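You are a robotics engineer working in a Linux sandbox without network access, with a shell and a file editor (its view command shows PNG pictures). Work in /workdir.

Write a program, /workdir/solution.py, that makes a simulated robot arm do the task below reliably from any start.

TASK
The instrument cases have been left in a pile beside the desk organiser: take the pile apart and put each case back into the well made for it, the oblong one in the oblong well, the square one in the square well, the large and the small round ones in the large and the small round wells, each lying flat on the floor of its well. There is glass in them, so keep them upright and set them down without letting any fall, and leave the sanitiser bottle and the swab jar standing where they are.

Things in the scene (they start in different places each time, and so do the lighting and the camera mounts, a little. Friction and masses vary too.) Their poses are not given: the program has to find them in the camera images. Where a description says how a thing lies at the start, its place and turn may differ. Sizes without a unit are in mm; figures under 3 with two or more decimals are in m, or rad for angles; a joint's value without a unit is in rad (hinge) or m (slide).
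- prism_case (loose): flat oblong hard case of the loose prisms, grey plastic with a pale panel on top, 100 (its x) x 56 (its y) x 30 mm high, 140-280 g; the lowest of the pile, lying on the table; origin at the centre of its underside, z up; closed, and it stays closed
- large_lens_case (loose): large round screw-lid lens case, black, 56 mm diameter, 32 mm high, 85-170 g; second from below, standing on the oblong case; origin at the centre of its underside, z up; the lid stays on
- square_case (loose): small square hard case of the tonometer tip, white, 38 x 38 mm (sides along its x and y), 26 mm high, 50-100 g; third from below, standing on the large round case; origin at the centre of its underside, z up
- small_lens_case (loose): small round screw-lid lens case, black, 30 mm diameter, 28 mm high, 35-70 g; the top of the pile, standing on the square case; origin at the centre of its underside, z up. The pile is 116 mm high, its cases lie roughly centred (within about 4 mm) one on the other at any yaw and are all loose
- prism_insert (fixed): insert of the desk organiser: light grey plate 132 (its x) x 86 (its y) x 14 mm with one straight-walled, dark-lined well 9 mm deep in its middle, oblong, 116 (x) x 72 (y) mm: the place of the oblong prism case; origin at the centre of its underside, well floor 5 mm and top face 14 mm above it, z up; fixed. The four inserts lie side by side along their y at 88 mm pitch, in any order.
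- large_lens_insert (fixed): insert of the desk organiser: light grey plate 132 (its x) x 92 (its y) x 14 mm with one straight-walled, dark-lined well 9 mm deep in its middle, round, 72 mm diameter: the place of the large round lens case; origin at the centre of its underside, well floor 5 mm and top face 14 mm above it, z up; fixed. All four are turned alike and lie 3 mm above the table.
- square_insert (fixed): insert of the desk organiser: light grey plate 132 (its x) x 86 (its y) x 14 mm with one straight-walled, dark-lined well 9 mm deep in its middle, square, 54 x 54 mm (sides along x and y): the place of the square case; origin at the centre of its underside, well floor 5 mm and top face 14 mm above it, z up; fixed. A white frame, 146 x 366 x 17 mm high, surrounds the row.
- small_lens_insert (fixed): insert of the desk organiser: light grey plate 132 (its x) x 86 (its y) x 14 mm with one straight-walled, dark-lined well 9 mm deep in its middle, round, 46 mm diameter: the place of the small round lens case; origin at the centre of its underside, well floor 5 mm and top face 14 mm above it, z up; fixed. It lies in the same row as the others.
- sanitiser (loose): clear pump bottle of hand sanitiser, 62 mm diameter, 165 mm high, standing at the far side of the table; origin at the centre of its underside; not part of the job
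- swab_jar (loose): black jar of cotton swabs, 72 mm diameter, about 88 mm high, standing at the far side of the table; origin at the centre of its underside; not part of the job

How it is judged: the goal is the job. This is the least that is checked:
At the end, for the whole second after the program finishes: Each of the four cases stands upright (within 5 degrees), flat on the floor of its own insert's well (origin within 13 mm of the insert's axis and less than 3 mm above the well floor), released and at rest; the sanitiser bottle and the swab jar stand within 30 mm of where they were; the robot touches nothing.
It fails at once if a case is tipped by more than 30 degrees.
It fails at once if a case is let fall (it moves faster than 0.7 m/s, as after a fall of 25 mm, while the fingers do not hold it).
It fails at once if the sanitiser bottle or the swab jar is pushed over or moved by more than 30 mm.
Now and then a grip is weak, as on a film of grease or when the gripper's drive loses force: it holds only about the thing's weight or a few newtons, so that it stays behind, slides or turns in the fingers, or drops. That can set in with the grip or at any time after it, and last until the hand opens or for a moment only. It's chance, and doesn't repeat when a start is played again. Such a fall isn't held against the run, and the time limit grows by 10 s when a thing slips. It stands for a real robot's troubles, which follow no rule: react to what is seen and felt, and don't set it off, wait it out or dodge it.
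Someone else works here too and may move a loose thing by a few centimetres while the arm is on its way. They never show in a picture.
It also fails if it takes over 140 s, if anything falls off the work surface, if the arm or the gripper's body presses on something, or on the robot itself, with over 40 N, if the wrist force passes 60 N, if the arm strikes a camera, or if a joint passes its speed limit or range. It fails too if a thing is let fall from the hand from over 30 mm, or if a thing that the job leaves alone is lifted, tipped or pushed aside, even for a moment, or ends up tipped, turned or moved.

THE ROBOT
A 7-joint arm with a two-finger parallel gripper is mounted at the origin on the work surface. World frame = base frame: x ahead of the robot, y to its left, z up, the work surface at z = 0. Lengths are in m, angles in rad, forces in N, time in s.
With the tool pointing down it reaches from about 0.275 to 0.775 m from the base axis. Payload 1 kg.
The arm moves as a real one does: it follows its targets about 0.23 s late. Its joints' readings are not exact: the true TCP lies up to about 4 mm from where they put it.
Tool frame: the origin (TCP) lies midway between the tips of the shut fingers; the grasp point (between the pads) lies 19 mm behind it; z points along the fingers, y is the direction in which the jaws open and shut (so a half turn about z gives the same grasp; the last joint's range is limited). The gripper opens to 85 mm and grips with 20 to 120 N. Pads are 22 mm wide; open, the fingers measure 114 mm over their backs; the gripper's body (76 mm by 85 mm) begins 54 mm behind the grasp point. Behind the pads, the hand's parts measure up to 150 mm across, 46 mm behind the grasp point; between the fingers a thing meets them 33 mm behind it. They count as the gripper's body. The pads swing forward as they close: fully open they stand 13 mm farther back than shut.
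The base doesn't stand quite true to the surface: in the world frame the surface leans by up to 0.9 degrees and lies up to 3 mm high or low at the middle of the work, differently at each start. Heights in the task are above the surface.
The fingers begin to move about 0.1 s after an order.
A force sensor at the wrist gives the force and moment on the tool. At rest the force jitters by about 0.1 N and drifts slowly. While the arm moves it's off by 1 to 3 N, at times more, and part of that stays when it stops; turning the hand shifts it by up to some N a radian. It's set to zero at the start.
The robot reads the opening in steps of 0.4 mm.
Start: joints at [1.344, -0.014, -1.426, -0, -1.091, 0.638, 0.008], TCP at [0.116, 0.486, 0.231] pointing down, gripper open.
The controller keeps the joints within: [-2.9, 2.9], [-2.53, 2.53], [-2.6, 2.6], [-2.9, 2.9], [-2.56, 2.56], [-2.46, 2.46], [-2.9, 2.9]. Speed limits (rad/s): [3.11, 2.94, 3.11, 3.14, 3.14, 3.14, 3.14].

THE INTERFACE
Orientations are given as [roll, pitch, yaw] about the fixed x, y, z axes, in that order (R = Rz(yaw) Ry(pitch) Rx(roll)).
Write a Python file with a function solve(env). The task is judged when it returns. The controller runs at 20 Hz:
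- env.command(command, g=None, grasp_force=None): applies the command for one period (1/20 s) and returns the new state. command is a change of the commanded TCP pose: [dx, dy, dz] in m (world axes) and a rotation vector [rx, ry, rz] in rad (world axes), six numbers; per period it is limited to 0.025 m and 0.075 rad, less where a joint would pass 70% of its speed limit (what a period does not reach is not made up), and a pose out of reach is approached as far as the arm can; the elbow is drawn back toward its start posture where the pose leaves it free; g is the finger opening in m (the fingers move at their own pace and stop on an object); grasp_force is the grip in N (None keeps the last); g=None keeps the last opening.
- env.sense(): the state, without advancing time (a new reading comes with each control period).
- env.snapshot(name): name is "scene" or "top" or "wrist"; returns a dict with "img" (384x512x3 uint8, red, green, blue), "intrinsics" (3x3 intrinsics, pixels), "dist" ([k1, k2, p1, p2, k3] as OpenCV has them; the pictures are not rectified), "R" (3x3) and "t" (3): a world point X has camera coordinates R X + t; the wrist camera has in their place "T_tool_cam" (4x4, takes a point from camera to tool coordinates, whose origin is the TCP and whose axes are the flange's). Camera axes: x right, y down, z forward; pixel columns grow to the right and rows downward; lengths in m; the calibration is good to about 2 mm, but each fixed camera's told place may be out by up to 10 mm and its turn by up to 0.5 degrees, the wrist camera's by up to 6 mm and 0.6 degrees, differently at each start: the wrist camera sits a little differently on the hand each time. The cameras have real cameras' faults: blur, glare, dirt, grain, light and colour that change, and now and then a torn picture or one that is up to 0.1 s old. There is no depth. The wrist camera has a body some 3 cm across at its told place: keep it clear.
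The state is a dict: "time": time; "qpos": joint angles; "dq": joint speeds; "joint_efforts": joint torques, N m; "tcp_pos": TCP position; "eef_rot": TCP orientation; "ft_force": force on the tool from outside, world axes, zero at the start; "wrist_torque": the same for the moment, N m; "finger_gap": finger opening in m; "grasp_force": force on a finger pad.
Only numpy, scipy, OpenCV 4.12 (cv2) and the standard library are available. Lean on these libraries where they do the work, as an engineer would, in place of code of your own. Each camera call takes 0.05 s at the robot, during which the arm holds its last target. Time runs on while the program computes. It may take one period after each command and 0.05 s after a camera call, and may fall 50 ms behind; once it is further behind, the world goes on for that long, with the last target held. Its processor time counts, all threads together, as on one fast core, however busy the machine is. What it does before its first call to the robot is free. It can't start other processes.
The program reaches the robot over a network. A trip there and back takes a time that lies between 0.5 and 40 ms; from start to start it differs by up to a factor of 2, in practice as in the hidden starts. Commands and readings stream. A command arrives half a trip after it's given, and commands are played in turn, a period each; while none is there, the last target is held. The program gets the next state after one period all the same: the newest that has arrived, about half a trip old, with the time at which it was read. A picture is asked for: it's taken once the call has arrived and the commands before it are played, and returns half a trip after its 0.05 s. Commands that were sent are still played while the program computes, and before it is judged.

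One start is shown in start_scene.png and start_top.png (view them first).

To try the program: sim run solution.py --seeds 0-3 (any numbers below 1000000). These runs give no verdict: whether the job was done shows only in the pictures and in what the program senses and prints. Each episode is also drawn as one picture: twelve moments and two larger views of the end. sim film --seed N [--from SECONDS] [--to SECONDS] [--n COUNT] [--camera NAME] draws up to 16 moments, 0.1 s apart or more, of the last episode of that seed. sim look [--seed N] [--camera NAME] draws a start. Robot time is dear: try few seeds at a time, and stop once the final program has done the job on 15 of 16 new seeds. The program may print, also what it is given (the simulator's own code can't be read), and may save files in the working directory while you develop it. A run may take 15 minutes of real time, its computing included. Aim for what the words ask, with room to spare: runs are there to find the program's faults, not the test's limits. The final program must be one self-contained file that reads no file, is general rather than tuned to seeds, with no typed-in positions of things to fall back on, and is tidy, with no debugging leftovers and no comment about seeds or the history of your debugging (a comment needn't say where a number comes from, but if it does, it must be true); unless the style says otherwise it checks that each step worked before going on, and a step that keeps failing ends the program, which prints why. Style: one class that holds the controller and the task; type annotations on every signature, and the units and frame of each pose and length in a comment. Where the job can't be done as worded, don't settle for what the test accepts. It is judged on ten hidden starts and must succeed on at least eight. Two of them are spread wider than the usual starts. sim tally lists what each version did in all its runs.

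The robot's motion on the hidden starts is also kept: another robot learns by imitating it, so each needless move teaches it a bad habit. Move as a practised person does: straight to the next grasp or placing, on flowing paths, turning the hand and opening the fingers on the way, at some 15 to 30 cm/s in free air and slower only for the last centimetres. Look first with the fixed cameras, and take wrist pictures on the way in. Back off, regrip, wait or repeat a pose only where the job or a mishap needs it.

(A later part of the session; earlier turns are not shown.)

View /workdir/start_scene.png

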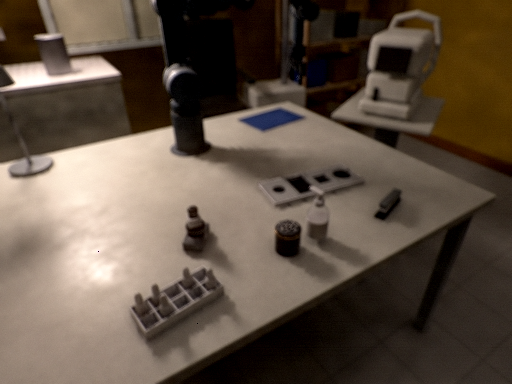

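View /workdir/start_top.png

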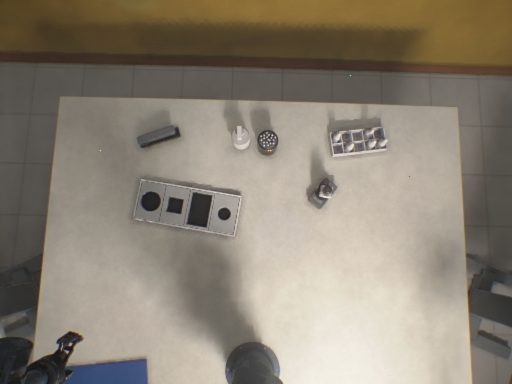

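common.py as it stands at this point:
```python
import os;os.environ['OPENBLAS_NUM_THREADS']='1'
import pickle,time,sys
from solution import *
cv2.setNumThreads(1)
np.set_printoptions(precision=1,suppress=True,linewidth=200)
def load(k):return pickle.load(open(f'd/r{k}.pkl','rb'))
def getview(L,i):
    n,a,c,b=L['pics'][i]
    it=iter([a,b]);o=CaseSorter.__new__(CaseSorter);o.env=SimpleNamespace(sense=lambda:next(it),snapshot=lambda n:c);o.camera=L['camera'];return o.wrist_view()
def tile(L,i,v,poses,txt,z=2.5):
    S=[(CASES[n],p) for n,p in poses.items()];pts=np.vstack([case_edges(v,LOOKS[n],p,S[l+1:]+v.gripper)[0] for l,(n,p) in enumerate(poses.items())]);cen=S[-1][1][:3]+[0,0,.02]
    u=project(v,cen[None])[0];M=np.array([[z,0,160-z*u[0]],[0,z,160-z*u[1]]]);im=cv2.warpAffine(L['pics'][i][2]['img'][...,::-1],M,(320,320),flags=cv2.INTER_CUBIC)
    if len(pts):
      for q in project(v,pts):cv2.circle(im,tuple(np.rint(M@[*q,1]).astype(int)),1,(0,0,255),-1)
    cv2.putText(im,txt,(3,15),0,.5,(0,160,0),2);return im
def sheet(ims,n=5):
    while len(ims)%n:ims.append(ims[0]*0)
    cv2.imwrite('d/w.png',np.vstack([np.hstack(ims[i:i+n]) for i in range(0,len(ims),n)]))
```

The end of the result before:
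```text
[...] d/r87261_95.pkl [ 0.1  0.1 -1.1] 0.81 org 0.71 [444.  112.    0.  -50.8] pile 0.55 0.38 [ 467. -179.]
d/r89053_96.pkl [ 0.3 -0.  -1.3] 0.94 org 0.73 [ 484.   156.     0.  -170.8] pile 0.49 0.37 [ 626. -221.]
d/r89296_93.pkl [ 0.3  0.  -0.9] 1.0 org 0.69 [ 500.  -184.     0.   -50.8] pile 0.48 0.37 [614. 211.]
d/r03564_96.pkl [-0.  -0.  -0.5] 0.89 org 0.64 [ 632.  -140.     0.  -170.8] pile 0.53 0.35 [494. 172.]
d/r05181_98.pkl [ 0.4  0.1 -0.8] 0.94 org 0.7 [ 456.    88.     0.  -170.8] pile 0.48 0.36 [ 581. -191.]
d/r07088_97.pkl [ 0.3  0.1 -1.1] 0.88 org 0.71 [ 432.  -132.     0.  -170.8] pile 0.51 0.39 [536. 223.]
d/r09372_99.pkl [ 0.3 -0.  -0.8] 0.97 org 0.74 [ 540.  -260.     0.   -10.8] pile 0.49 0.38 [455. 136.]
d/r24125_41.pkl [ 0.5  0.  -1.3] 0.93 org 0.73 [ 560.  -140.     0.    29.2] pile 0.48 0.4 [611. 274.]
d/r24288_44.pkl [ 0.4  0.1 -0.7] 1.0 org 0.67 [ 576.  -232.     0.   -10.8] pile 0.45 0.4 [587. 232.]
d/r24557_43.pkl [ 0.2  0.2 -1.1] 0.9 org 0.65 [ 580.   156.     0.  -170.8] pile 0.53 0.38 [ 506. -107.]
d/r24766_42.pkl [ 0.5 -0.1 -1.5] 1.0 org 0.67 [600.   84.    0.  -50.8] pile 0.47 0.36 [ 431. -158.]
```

```bash
cd /workdir; wc -l solution.py; cat > t9.py <<'E'
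from common import *
import glob
rng=np.random.default_rng(0);R=[]
for f in sorted(glob.glob('d/r*.pkl'),key=os.path.getmtime):
    L=pickle.load(open(f,'rb'));P=L['pics'];row=[]
    for aug in(0,1):
        c=dict(P[1][2]);im=cv2.addWeighted(c['img'],.5,P[2][2]['img'],.5,0)
        if aug:im=np.clip(cv2.GaussianBlur(im.astype('f'),(0,0),.9)*.7+25+rng.normal(0,3,im.shape[:2])[...,None],0,255).astype('u1')
        c['img']=im;v=make_view(c,c['R'],-c['R'].T@c['t'])
        org,_,ws=match_organiser(v,make_grid(*WORKSPACE,.004));g=make_grid(*WORKSPACE,.003);free=(footprint_distance((ORGANISER,org),g)>.015)&(np.linalg.norm(g,axis=-1)<.775)
        lk={n:LOOKS[n][:1] for n in CASES};p,s=match_stack(v,lk,0,g,free);p2,s2=match_stack(v,lk,0,g,free&(np.linalg.norm(g-p['square'][:2],axis=-1)>.05))
        row+=[round(ws,2),round(s,2),round(s2,2),p['square'][:2]*1e3,p2['square'][:2]*1e3]
    print(*row)
E
python3 t9.py
```

```bash
cd /workdir; cat solution.py | sed -n 1,470p
```

```text
956 solution.py
0.7 0.55 0.32 [ 533. -248.] [ 593. -239.] 0.67 0.52 0.3 [ 533. -248.] [ 593. -236.]
0.71 0.51 0.33 [605. 157.] [ 740. -254.] 0.71 0.49 0.3 [605. 160.] [ 740. -254.]
0.73 0.48 0.29 [458. 256.] [470. 205.] 0.74 0.43 0.27 [458. 256.] [470. 205.]
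0.71 0.45 0.3 [ 635. -203.] [767.  37.] 0.72 0.45 0.3 [ 635. -203.] [773.  61.]
0.71 0.55 0.3 [ 551. -119.] [ 734. -269.] 0.73 0.52 0.25 [ 551. -119.] [ 722. -257.]
0.64 0.54 0.32 [665. 187.] [758.  64.] 0.67 0.52 0.31 [665. 187.] [758.  70.]
0.65 0.5 0.33 [503. 124.] [761. -80.] 0.68 0.49 0.32 [503. 127.] [758. -77.]
0.7 0.45 0.32 [ 656. -278.] [ 665. -227.] 0.72 0.45 0.3 [ 656. -278.] [ 665. -224.]
0.63 0.55 0.28 [653. 112.] [752.  85.] 0.68 0.54 0.27 [653. 112.] [761.  70.]
0.64 0.56 0.31 [ 506. -173.] [ 551. -155.] 0.67 0.53 0.32 [ 503. -173.] [ 554. -149.]
0.71 0.51 0.32 [ 452. -203.] [ 761. -119.] 0.71 0.48 0.3 [ 452. -200.] [ 770. -122.]
0.69 0.49 0.31 [581. 256.] [764.  88.] 0.71 0.47 0.3 [581. 256.] [761. 100.]
0.63 0.5 0.32 [629. 220.] [608. 169.] 0.66 0.46 0.29 [626. 217.] [596. 172.]
0.67 0.51 0.34 [ 623. -134.] [770.  58.] 0.69 0.47 0.31 [ 623. -134.] [767.  73.]
0.66 0.48 0.28 [494.  88.] [512.  40.] 0.68 0.44 0.27 [494.  88.] [530.  55.]
0.71 0.55 0.36 [ 467. -179.] [ 506. -152.] 0.72 0.53 0.35 [ 464. -179.] [ 509. -155.]
0.73 0.49 0.34 [ 626. -221.] [749. -50.] 0.73 0.46 0.33 [ 626. -224.] [755. -65.]
0.69 0.48 0.33 [614. 211.] [764.  58.] 0.7 0.47 0.33 [611. 211.] [764.  58.]
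0.64 0.53 0.3 [494. 172.] [500. 121.] 0.66 0.5 0.3 [494. 172.] [503. 118.]
0.7 0.48 0.26 [ 581. -191.] [ 671. -179.] 0.71 0.48 0.25 [ 581. -191.] [ 557. -149.]
0.71 0.51 0.27 [536. 223.] [515. 178.] 0.72 0.45 0.25 [536. 223.] [512. 181.]
0.74 0.49 0.26 [455. 136.] [500. 151.] 0.74 0.42 0.24 [455. 136.] [509. 145.]
0.73 0.48 0.31 [611. 274.] [770.  55.] 0.73 0.46 0.28 [611. 274.] [773.  55.]
0.67 0.45 0.37 [587. 232.] [ 737. -260.] 0.7 0.43 0.32 [590. 235.] [ 737. -260.]
0.65 0.53 0.27 [ 506. -107.] [548. -65.] 0.68 0.45 0.27 [ 503. -107.] [539. -65.]
0.67 0.47 0.3 [ 431. -158.] [ 734. -251.] 0.7 0.4 0.26 [ 431. -158.] [773. -56.]
```

```text
"""Take the pile of instrument cases apart and put each case into its well in the desk organiser.

The overhead camera gives the layout. On each way in, the wrist camera measures the case or the well
by fitting its edges, and each case is set down by touch.

Lengths are in m, angles in rad, forces in N and times in s. Unless a comment says otherwise, points are in
the world (base) frame, and a pose is [x, y, z, yaw] in that frame: of a thing, the centre of its underside;
of the hand, the TCP with the tool pointing down, yaw being the heading of the tool's x axis.
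"""
from __future__ import annotations

from types import SimpleNamespace
from typing import Any, Callable

import cv2
import numpy as np
from scipy.ndimage import gaussian_filter1d, maximum_filter
from scipy.optimize import linear_sum_assignment
from scipy.spatial.transform import Rotation

Array = np.ndarray
Shape = SimpleNamespace  # an upright box or cylinder, see box() and cylinder()
View = SimpleNamespace  # a picture with its camera's calibration, see make_view()
Looks = dict[str, list[Shape]]  # outlines by the name of the case, see LOOKS
Solid = tuple[Shape, Array]  # a shape and its pose
# Points on edges (n x 3, m), the edges' directions there (n x 3, unit) and tones (n). The tone is 1 if the left
# side, seen from above, is the paler, -1 if it is the darker, and 0 if that is not known.
Edges = tuple[Array, Array, Array]


def box(length: float, width: float, height: float, tone: int = 0) -> Shape:
    """Sizes in m along the shape's own x, y, z. Tone: -1 darker than its surroundings, 1 paler, 0 either."""
    return Shape(half=np.array([length, width]) / 2, height=height, tone=tone, round=False,
                 symmetry=np.pi / 2 if length == width else np.pi)


def cylinder(diameter: float, height: float, tone: int = 0) -> Shape:
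    """Sizes in m; tone as for box()."""
    return Shape(half=np.array([diameter, diameter]) / 2, height=height, tone=tone, round=True, symmetry=0.0)


# The things; sizes in m. The cases are listed from the bottom of the pile to its top.
CASES = {"oblong": box(0.100, 0.056, 0.030), "large round": cylinder(0.056, 0.032),
         "square": box(0.038, 0.038, 0.026), "small round": cylinder(0.030, 0.028)}
# How they show in pictures: the outline of the lid, then the marks on it (a panel, or the two edges of a ring).
LOOKS = {"oblong": [box(0.098, 0.055, 0.030, -1), box(0.070, 0.034, 0.0, 1)],
         "large round": [cylinder(0.053, 0.032, -1), cylinder(0.0425, 0.0, 1), cylinder(0.037, 0.0, -1)],
         "square": [box(0.0365, 0.0365, 0.026, 1)],
         "small round": [cylinder(0.028, 0.028, -1), cylinder(0.0235, 0.0, 1), cylinder(0.0192, 0.0, -1)]}
LOOKS_IN_WELL = dict(LOOKS, oblong=[box(0.098, 0.055, 0.030, 1), LOOKS["oblong"][1]])
WELL_DEPTH = 0.009
WELLS = {"oblong": box(0.116, 0.072, WELL_DEPTH, -1), "large round": cylinder(0.072, WELL_DEPTH, -1),
         "square": box(0.054, 0.054, WELL_DEPTH, -1), "small round": cylinder(0.046, WELL_DEPTH, -1)}
ORGANISER = box(0.146, 0.366, 0.017)
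WELL_FLOOR = ORGANISER.height - WELL_DEPTH  # m above the table
SLOTS = 0.088 * (np.arange(4) - 1.5)  # m, the wells' places along the organiser's y
JAR = cylinder(0.072, 0.088, -1)
BOTTLE = cylinder(0.062, 0.165)
BOTTLE_SHOULDER = 0.115  # m above the table
PUMP_HEAD = box(0.044, 0.013, 0.0, 1)

# The hand; sizes in m along the tool's x, y, z.
MAX_OPENING = 0.085
PAD = box(0.0205, 0.007, 0.0375)  # as its rounded edges show in a picture
FINGER_PARTS = ((box(0.022, 0.008, 0.010), 0.004, 0.000),  # shape, its middle outside the pad's face and
                (box(0.026, 0.016, 0.030), 0.008, 0.010),  # its underside above the tip
                (box(0.038, 0.040, 0.050), 0.012, 0.038))
PALM, PALM_HEIGHT = box(0.038, 0.085, 0.030), 0.085  # the height is above the TCP
CAMERA_BODY = cylinder(0.036, 0.036)
HAND_RADIUS = 0.070  # m, of the fingers and a held case about the tool axis
FINGER_LINK, FINGER_PIVOT = 0.0575, 0.0055  # m, radius and sideways offset of the arc on which a pad swings

# Motion and touch.
WORKSPACE = np.array([[0.20, -0.62], [0.92, 0.62]])  # m, the corners of the area that is searched
PERIOD = 0.05  # s
EXPOSURE = 0.05  # s from the moment of a picture to the state that follows it
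CRUISE_SPEED, ENTRY_SPEED, TOUCH_SPEED = 0.29, 0.065, 0.012  # m/s
SPEED_UP, SLOW_DOWN = 0.7, 0.45  # m/s^2
PATH_STEP, CORNER_LENGTH = 0.001, 0.012  # m
TURN_LENGTH = 0.23  # m of path that a radian of hand turn counts as
WRIST_RANGE = 2.7  # rad, of the hand's yaw from the arm's heading
INNER_REACH = 0.33  # m from the base axis
GRIP_FORCE, TOUCH_FORCE, BUMP_FORCE = 22.0, 3.0, 8.0  # N
JAW_ROOM = 0.024  # m by which the fingers open wider than the case they approach
TRIES = 5
# Least merit (an outline's score times the share of its edges found) for a case to count as seen: on the pile,
# and on its own, where other things may resemble it.
MIN_MERIT_PILED = 0.17
MIN_MERIT = {"oblong": 0.2, "large round": 0.13, "square": 0.25, "small round": 0.13}

# The corners and the middles of the sides of a footprint, in units of its half sizes.
RIM = np.array([[x, y] for x in (-1, 0, 1) for y in (-1, 0, 1) if x or y])
# The directions in which edges are told apart (unit vectors in the xy plane).
DIRECTIONS = np.array([[np.cos(a), np.sin(a)] for a in np.arange(24) * np.pi / 12], np.float32)


# ---------------------------------------------------------------------------------------------- geometry

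def turn(yaw: float) -> Array:
    """Matrix of a rotation about z."""
    cos, sin = np.cos(yaw), np.sin(yaw)
    return np.array([[cos, -sin, 0.0], [sin, cos, 0.0], [0.0, 0.0, 1.0]])


def wrap(angle: float, period: float = 2 * np.pi) -> float:
    """The angle nearest to zero that differs from the given one by whole periods."""
    return (angle + period / 2) % period - period / 2


def shifted(pose: Array, x: float = 0.0, y: float = 0.0, z: float = 0.0) -> Array:
    """The pose moved along its own axes (m)."""
    return pose + np.append(turn(pose[3]) @ [x, y, z], 0.0)


def tip_setback(opening: float) -> float:
    """How far (m) the finger tips stand behind the TCP at an opening (m)."""
    return float(np.sqrt(FINGER_LINK ** 2 - FINGER_PIVOT ** 2)
                 - np.sqrt(FINGER_LINK ** 2 - (opening / 2 - FINGER_PIVOT) ** 2))


def footprint_distance(solid: Solid, points: Array) -> Array:
    """Horizontal distance (m) of points (... x 2 or more) from the solid's footprint, negative inside it."""
    shape, pose = solid
    local = (points[..., :2] - pose[:2]) @ turn(pose[3])[:2, :2]
    if shape.round:
        return np.hypot(local[..., 0], local[..., 1]) - shape.half[0]
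    return np.maximum(np.abs(local[..., 0]) - shape.half[0], np.abs(local[..., 1]) - shape.half[1])


def gripper_solids(hand: Array, opening: float) -> list[Solid]:
    """The fingers and the palm for a hand pose and an opening (m)."""
    tip = tip_setback(opening)
    return [(shape, shifted(hand, 0.0, side * (opening / 2 + middle), tip + height))
            for shape, middle, height in FINGER_PARTS for side in (-1, 1)] + [(PALM, shifted(hand, z=PALM_HEIGHT))]


def rounded(path: Array) -> Array:
    """A path (rows that begin with a hand pose) with its corners rounded and its rows PATH_STEP apart."""
    def evenly(rows: Array) -> Array:
        steps = np.linalg.norm(np.diff(rows[:, :4], axis=0) * [1, 1, 1, TURN_LENGTH], axis=1)
        lengths = np.r_[0.0, np.cumsum(steps + 1e-9)]
        places = np.linspace(0, lengths[-1], int(lengths[-1] / PATH_STEP) + 2)
        return np.array([np.interp(places, lengths, column) for column in rows.T]).T

    width = int(CORNER_LENGTH / PATH_STEP)
    padded = np.pad(evenly(path), ((4 * width, 4 * width), (0, 0)), "reflect", reflect_type="odd")
    return evenly(gaussian_filter1d(padded, width, axis=0)[4 * width:-4 * width])


def outline(shape: Shape, spacing: float) -> tuple[Array, Array]:
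    """Points about `spacing` (m) apart round the underside and their outward normals, in the shape's frame."""
    if shape.round:
        angles = np.linspace(0, 2 * np.pi, int(2 * np.pi * shape.half[0] / spacing), endpoint=False)
        normals = np.c_[np.cos(angles), np.sin(angles), np.zeros_like(angles)]
        return shape.half[0] * normals, normals
    points, normals = [], []
    for side in range(4):
        normal, along, _ = turn(side * np.pi / 2).T
        reach, length = shape.half[side % 2], 2 * shape.half[1 - side % 2]
        count = max(int(length / spacing), 1)
        points.append(reach * normal + np.outer(((np.arange(count) + 0.5) / count - 0.5) * length, along))
        normals.append(np.tile(normal, (count, 1)))
    return np.vstack(points), np.vstack(normals)


# ------------------------------------------------------------------------------------------------ vision

def make_view(shot: dict[str, Any], rotation: Array, eye: Array) -> View:
    """A snapshot taken from `eye` (m); `rotation` takes world directions to camera directions."""
    grey = cv2.cvtColor(shot["img"], cv2.COLOR_RGB2GRAY).astype(np.float32)
    return View(grey=grey, intrinsics=shot["intrinsics"], dist=shot["dist"], rotation=rotation, eye=eye)


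def project(view: View, points: Array) -> Array:
    """Pixels (... x 2) of points (... x 3, m). Written out because cv2.projectPoints is slow on whole grids."""
    camera = cv2.transform((points - view.eye).reshape(1, -1, 3), view.rotation).reshape(points.shape)
    depth = np.maximum(camera[..., 2], 1e-3)
    x, y = camera[..., 0] / depth, camera[..., 1] / depth
    if view.dist.any():
        k1, k2, p1, p2, k3 = view.dist
        r2 = x * x + y * y
        radial = 1 + r2 * (k1 + r2 * (k2 + r2 * k3))
        x, y = (x * radial + 2 * p1 * x * y + p2 * (r2 + 2 * x * x),
                y * radial + 2 * p2 * x * y + p1 * (r2 + 2 * y * y))
    (fx, _, cx), (_, fy, cy), _ = view.intrinsics
    return np.stack([fx * x + cx, fy * y + cy], axis=-1)


def sample(view: View, pixels: Array) -> Array:
    """Grey values at pixels (rows x columns x 2)."""
    return cv2.remap(view.grey, pixels.astype(np.float32), None, cv2.INTER_LINEAR, borderMode=cv2.BORDER_REPLICATE)


def in_sight(view: View, points: Array, blockers: list[Solid]) -> Array:
    """Which points (n x 3, m) lie in the picture and behind none of the blockers."""
    pixels = project(view, points)
    seen = np.all((pixels > 6) & (pixels < np.array(view.grey.shape[::-1]) - 7), axis=1)
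    rays = view.eye - points
    for shape, pose in blockers:
        heights = pose[2] + shape.height * np.linspace(0, 1, 5)[:, None]
        share = (heights - points[:, 2]) / rays[:, 2]
        inside = footprint_distance((shape, pose), points + share[..., None] * rays) < 0.0015
        seen &= ~np.any(inside & (share > -1e-3) & (share < 1), axis=0)
    return seen


def make_grid(low: Array, high: Array, cell: float) -> Array:
    """Places (rows x columns x 2, m) `cell` apart between two corners; x grows with the row, y with the column."""
    return np.stack(np.meshgrid(*(np.arange(a, b, cell) for a, b in zip(low, high)), indexing="ij"), axis=-1)


def best_cell(scores: Array) -> tuple[int, ...]:
    """Index of the highest score."""
    return np.unravel_index(np.argmax(scores), scores.shape)


def along_directions(x: Array, y: Array) -> Array:
    """The components of a field of vectors along each of the DIRECTIONS."""
    return np.array([cv2.addWeighted(x, dx, y, dy, 0, dtype=cv2.CV_32F) for dx, dy in DIRECTIONS.tolist()])


def edge_responses(view: View, grid: Array, height: float) -> Array:
    """On the plane z = `height` (m): how clearly (0 to 1) there is an edge that darkens in each of the DIRECTIONS."""
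    plan = sample(view, project(view, np.dstack([grid, np.full(grid.shape[:2], height)])))
    slopes = -np.array(np.gradient(cv2.GaussianBlur(np.log(plan + 20), (0, 0), 0.7)))
    steepness = np.hypot(*slopes) + 1e-9
    noise = 3 * np.median(steepness[::3, ::3]) + 0.015
    strength = steepness / np.hypot(cv2.dilate(steepness, np.ones((3, 3))), noise)
    return strength * np.square(np.square(np.maximum(along_directions(*(slopes / steepness)), 0)))


def match_outlines(view: View, shapes: list[Shape], top: float, grid: Array,
                   walls: bool = False) -> tuple[Array, Array]:
    """For each place of the grid: how well (0 to 1) concentric outlines at z = `top` (m) fit, and at which yaw.

    With `walls`, the first shape's bottom edge counts as much as its top edge on the sides that face the camera.
    """
    outer, cell = shapes[0], grid[1, 0, 0] - grid[0, 0, 0]
    border = int(np.hypot(*outer.half) / cell) + 2
    wide = make_grid(grid[0, 0] - border * cell, grid[-1, -1] + (border + 0.5) * cell, cell)
    layers = [edge_responses(view, wide, top)] * len(shapes)
    if walls:
        facing = outer.tone * along_directions(*cv2.split(view.eye[:2] - wide)) > 0
        layers[0] = np.where(facing, (layers[0] + edge_responses(view, wide, top - outer.height)) / 2, layers[0])
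    yaws = np.linspace(0, outer.symmetry, int(outer.symmetry * outer.half.max() / cell / 2) + 1, endpoint=False)
    rows, columns = grid.shape[:2]
    scores = np.zeros((len(yaws), rows, columns), np.float32)
    count = 0
    for shape, responses in zip(shapes, layers):
        points, normals = outline(shape, max(1.5 * cell, outer.half.sum() / 12))
        count += len(points)
        for score, yaw in zip(scores, yaws):
            cells = np.rint((points @ turn(yaw).T)[:, :2] / cell).astype(int) + border
            for tone in [shape.tone] if shape.tone else [-1, 1]:
                nearest = np.argmax(tone * (normals @ turn(yaw).T)[:, :2] @ DIRECTIONS.T, axis=1)
                for (row, column), direction in zip(cells.tolist(), nearest.tolist()):
                    score += responses[direction, row:row + rows, column:column + columns]
    return scores.max(axis=0) / count, yaws[scores.argmax(axis=0)]


def match_stack(view: View, looks: Looks, base: float, grid: Array,
                allowed: Array | bool = True) -> tuple[dict[str, Array], float]:
    """Rough poses and mean score of cases stacked in the given order on a surface at z = `base` (m)."""
    slack = int(round(0.005 / (grid[1, 0, 0] - grid[0, 0, 0])))  # cells by which a case may lie off centre
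    undersides = base + np.cumsum([0.0] + [CASES[name].height for name in looks])
    layers = [match_outlines(view, shapes if top == undersides[-1] else shapes[:1], top, grid, not shapes[0].round)
              for shapes, top in zip(looks.values(), undersides[1:])]
    total = allowed * np.mean([0.9 * maximum_filter(scores, 2 * slack + 1) + 0.1 * scores for scores, _ in layers], 0)
    window = tuple(slice(max(index - slack, 0), index + slack + 1) for index in best_cell(total))
    poses = {}
    for name, underside, (scores, yaws) in zip(looks, undersides, layers):
        cell = best_cell(scores[window])
        poses[name] = np.array([*grid[window][cell], underside, yaws[window][cell]])
    return poses, float(total.max())


def match_organiser(view: View, grid: Array) -> tuple[Array, dict[str, float], float]:
    """Rough pose of the organiser, each well's place (m) along its y, and the worst well's score."""
    cell = grid[1, 0, 0] - grid[0, 0, 0]
    rows, columns = grid.shape[:2]
    border = int(SLOTS[-1] / cell) + 1
    wells = np.array([np.pad(maximum_filter(match_outlines(view, [well], ORGANISER.height, grid)[0], 2), border)
                      for well in WELLS.values()])
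    candidates = []
    for yaw in np.arange(-np.pi / 2, np.pi / 2, 0.04):
        offsets = np.rint(np.outer(SLOTS, turn(yaw)[:2, 1]) / cell).astype(int) + border
        by_slot = np.array([wells[:, row:row + rows, column:column + columns] for row, column in offsets])
        row, column = best_cell(by_slot.max(axis=0).sum(axis=0))
        table = by_slot[:, :, row, column].T
        kinds, slots = linear_sum_assignment(table, maximize=True)
        candidates.append((table[kinds, slots], np.array([*grid[row, column], 0.0, yaw]), slots))
    scores, pose, slots = max(candidates, key=lambda candidate: candidate[0].sum())
    return pose, dict(zip(WELLS, SLOTS[slots])), float(scores.min())


def match_parts(view: View, parts: list[tuple[Shape, float, int]], grid: Array, allowed: Array) -> Array:
    """Pose of a thing on the table made of outlines, each with its height (m) and the cells it may be off by."""
    total = sum(maximum_filter(match_outlines(view, [shape], height, grid)[0], 2 * slack + 1)
                for shape, height, slack in parts)
    clutter = cv2.GaussianBlur(total, (0, 0), 12)
    return np.array([*grid[best_cell((total - clutter) * allowed)], 0.0, 0.0])


def joined(parts: list[Edges]) -> Edges:
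    """Several sets of edges as one."""
    points, tangents, tones = (np.concatenate(arrays) for arrays in zip(*parts))
    return points, tangents, tones


def ring_of_edges(view: View, shape: Shape, pose: Array, spacing: float, blockers: list[Solid],
                  bottom: bool = False) -> Edges:
    """What is in sight of a shape's outline at a pose; of a `bottom` edge, only the sides that face the camera."""
    points, normals = (part @ turn(pose[3]).T for part in outline(shape, spacing))
    points += pose[:3]
    rays = view.eye - points
    seen = in_sight(view, points, blockers) & (not bottom or np.sum(normals * rays, axis=1) > 0.1 * rays[:, 2])
    return points[seen], np.cross([0, 0, 1], normals[seen]), np.full(seen.sum(), shape.tone)


def case_edges(view: View, shapes: list[Shape], pose: Array, blockers: list[Solid]) -> Edges:
    """The edges of a case that are in sight: its lid's outline and marks, and the bottom edge of a box."""
    lid = shifted(pose, z=shapes[0].height)
    parts = [ring_of_edges(view, shape, lid, 0.003, blockers) for shape in shapes]
    if not shapes[0].round:
        parts.append(ring_of_edges(view, shapes[0], pose, 0.003, blockers, bottom=True))
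    return joined(parts)


def pad_edges(opening: float) -> Edges:
    """The pads' edges that the wrist camera sees against the background, in the tool frame."""
    front, tip = PAD.half[0], -tip_setback(opening)
    points, tangents = [], []
    for side in (-1, 1):
        inner, outer = side * opening / 2, side * (opening / 2 + 2 * PAD.half[1])
        for start, end, count in (([front, inner, tip], [front, outer, tip], 8),
                                  ([front, inner, tip], [-front, inner, tip], 12),
                                  ([-front, inner, tip], [-front, inner, tip - 0.020], 10),
                                  ([front, outer, tip], [front, outer, tip - 0.010], 6)):
            along = np.subtract(end, start)
            points.append(start + np.outer(np.linspace(0.15, 0.85, count), along))
            tangents.append(np.tile(along / np.linalg.norm(along), (count, 1)))
    return np.vstack(points), np.vstack(tangents), np.zeros(sum(map(len, points)))


def edge_normals(view: View, edges: Edges) -> Array:
    """Unit normals (n x 2) of the edges in the picture, pointing to their left."""
    points, tangents, _ = edges
    along = project(view, points + 1e-4 * tangents) - project(view, points)
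    return along[:, ::-1] * [1, -1] / np.linalg.norm(along, axis=1, keepdims=True)


def best_shift(view: View, edges: Edges, shifts: Array) -> Array:
    """The one of the shifts (n x 3, m) that puts the edges on the most contrast."""
    normals = edge_normals(view, edges)
    pixels = project(view, edges[0] + shifts[:, None])
    contrast = np.abs(np.log((sample(view, pixels + normals) + 20) / (sample(view, pixels - normals) + 20)))
    return shifts[np.argmax(np.sqrt(contrast).sum(axis=1))]


def rigid_motions(points: Array, centre: Array) -> Array:
    """How points (n x 3) move per unit shift along x, y, z and turn about x, y, z through `centre`: 6 x n x 3."""
    shifts = np.broadcast_to(np.eye(3)[:, None], (3, *points.shape))
    return np.concatenate([shifts, np.cross(np.eye(3)[:, None], points - centre)])


def fit_edges(view: View, edges: Edges, motions: Array, spread: Array,
              reaches: tuple[float, ...]) -> tuple[Array, Array]:
    """Lay model edges onto the picture's edges by small motions (k x n x 3) of expected size `spread` (k).

    Each round looks as far to either side as its entry in `reaches` (pixels). Returns the amount of each
    motion and which of the points found an edge.
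    """
    normals = edge_normals(view, edges)
    amounts = np.zeros(len(motions))
    index = np.arange(len(normals))
    for reach in reaches:
        points = edges[0] + np.tensordot(amounts, motions, 1)
        pixels = project(view, points)
        jacobian = np.sum((project(view, points + 1e-5 * motions) - pixels) * normals, axis=2).T / 1e-5
        steps = np.arange(-reach - 1.5, reach + 1.6, 0.5)
        across = pixels[:, None] + steps[:, None] * normals[:, None]
        sideways = 0.7 * normals[:, None, ::-1] * [1, -1]
        profile = (sample(view, across - sideways) + sample(view, across + sideways)) / 2
        rise = profile[:, 4:] - profile[:, :-4]
        contrast = np.where(edges[2][:, None], np.maximum(edges[2][:, None] * rise, 0), np.abs(rise))
        before, middle, after = contrast[:, :-2], contrast[:, 1:-1], contrast[:, 2:]
        merit = np.sqrt(middle) * ((middle >= before) & (middle > after)) * np.exp(-np.square(steps[3:-3] / reach))
        peak = (index, merit.argmax(axis=1))
        curvature = np.minimum(before[peak] - 2 * middle[peak] + after[peak], -1e-3)
        offsets = steps[3:-3][peak[1]] + np.clip(0.25 * (before[peak] - after[peak]) / curvature, -0.25, 0.25)
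        trust = (merit[peak] > 0) * middle[peak] ** 2 / (middle[peak] ** 2 + 9.0 ** 2)
        change = np.zeros_like(amounts)
        for _ in range(4):
            weights = trust / (1 + np.square((offsets - jacobian @ change) / (0.3 * reach)))
            change = np.linalg.solve((jacobian.T * weights) @ jacobian + np.diag(spread ** -2.0),
                                     jacobian.T @ (weights * offsets) - amounts / spread ** 2)
        amounts += change
    return amounts, (trust > 0.25) & (np.abs(offsets - jacobian @ change) < 1.0)


def fit_stack(view: View, looks: Looks, poses: dict[str, Array]) -> tuple[dict[str, Array], float]:
    """Refined poses of stacked cases, which share one error in height, and the share of the top one's edges found."""
    solids = [(CASES[name], pose) for name, pose in poses.items()]
    parts = [case_edges(view, looks[name], pose, solids[level + 1:] + view.gripper)
             for level, (name, pose) in enumerate(poses.items())]
    if len(parts[-1][0]) < 0.45 * sum(len(outline(shape, 0.003)[0]) for shape in looks[list(poses)[-1]]):
        return poses, 0.0
    edges = joined(parts)
    points = edges[0]
    levels = np.repeat(np.arange(len(parts)), [len(part[0]) for part in parts])
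    motions = [np.tile([0.0, 0.0, 1.0], (1, len(points), 1))]
    motions += [rigid_motions(points, pose[:3])[[0, 1, 5]] * (levels == level)[:, None]
                for level, (_, pose) in enumerate(solids)]
    spread = np.array([0.004] + [0.004, 0.004, 0.1] * len(solids))
    amounts, found = fit_edges(view, edges, np.concatenate(motions), spread, (3.0, 2.0, 1.5))
    refined = {name: pose + [x, y, amounts[0], 0.0 if CASES[name].round else yaw]
               for (name, pose), (x, y, yaw) in zip(poses.items(), amounts[1:].reshape(-1, 3))}
    return refined, float(found[levels == levels[-1]].mean())


def fit_wells(view: View, wells: list[Solid], centre: Array, blockers: list[Solid],
              radius: float) -> tuple[Array, float]:
    """The point `centre` (pose) of the organiser after fitting its wells, and the share of their edges found.

    They are looked for within `radius` (m) of where they are expected."""
    points, *rest = joined([ring_of_edges(view, shape, shifted(pose, z=WELL_DEPTH), 0.005, blockers)
                            for shape, pose in wells])
    if len(points) < 50:
        return centre, 0.0
    steps = np.arange(-radius, radius + 1e-6, 0.002)
    rough = best_shift(view, (points, *rest), np.array([[x, y, 0.0] for x in steps for y in steps]))
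    spread = np.array([0.02, 0.02, 0.01, 0.01, 0.01, 0.05])
    amounts, found = fit_edges(view, (points + rough, *rest), rigid_motions(points, centre[:3]), spread,
                               (5.0, 3.0, 2.0, 1.5))
    return centre + amounts[[0, 1, 2, 5]] + np.append(rough, 0.0), float(found.mean())


def fit_mount(shot: dict[str, Any], opening: float) -> tuple[Array, float]:
    """The wrist camera's true place (m, tool frame), from where it sees the pads, and the share of edges found."""
    mount = shot["T_tool_cam"]
    view = make_view(shot, mount[:3, :3].T, mount[:3, 3])
    view.grey = shot["img"].max(axis=2).astype(np.float32)
    points, *rest = pad_edges(opening)
    rough = best_shift(view, (points, *rest), np.mgrid[-8:9, -8:9, -6:7:2].reshape(3, -1).T * 0.001)
    fine, found = fit_edges(view, (points + rough, *rest), rigid_motions(points, np.zeros(3))[:3],
                            np.full(3, 0.004), (2.0, 1.5))
    return view.eye - rough - fine, float(found.mean())


def fuse(pose: Array, doubt: Array, seen: Array, view: View) -> tuple[Array, Array]:
    """Kalman update of a pose and the covariance (3 x 3, m^2) of its position with a wrist camera measurement.

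    A picture is least sure along the line of sight. An old one shows things displaced along the hand's
    velocity; a surprise that this does not explain is taken to be real.
    """
    ray, surprise = seen[:3] - view.eye, seen[:3] - pose[:3]
    may_be_old = surprise @ view.velocity > 0
    drift = max(0.002, np.linalg.norm(surprise[:2]) - may_be_old * 0.1 * np.linalg.norm(view.velocity[:2]))
    doubt = doubt + np.diag([drift, drift, 0.0008]) ** 2
    noise = (0.005 ** 2 * (ray @ ray) * np.eye(3) + 0.008 ** 2 * np.outer(ray, ray)
             + (0.04 if may_be_old else 0.015) ** 2 * np.outer(view.velocity, view.velocity))
    gain = doubt @ np.linalg.inv(doubt + noise)
    return np.append(pose[:3] + gain @ surprise, seen[3]), doubt - gain @ doubt


# -------------------------------------------------------------------------------------------- the robot

class CaseSorter:
    """The controller, what it knows of the scene, and the task."""
```

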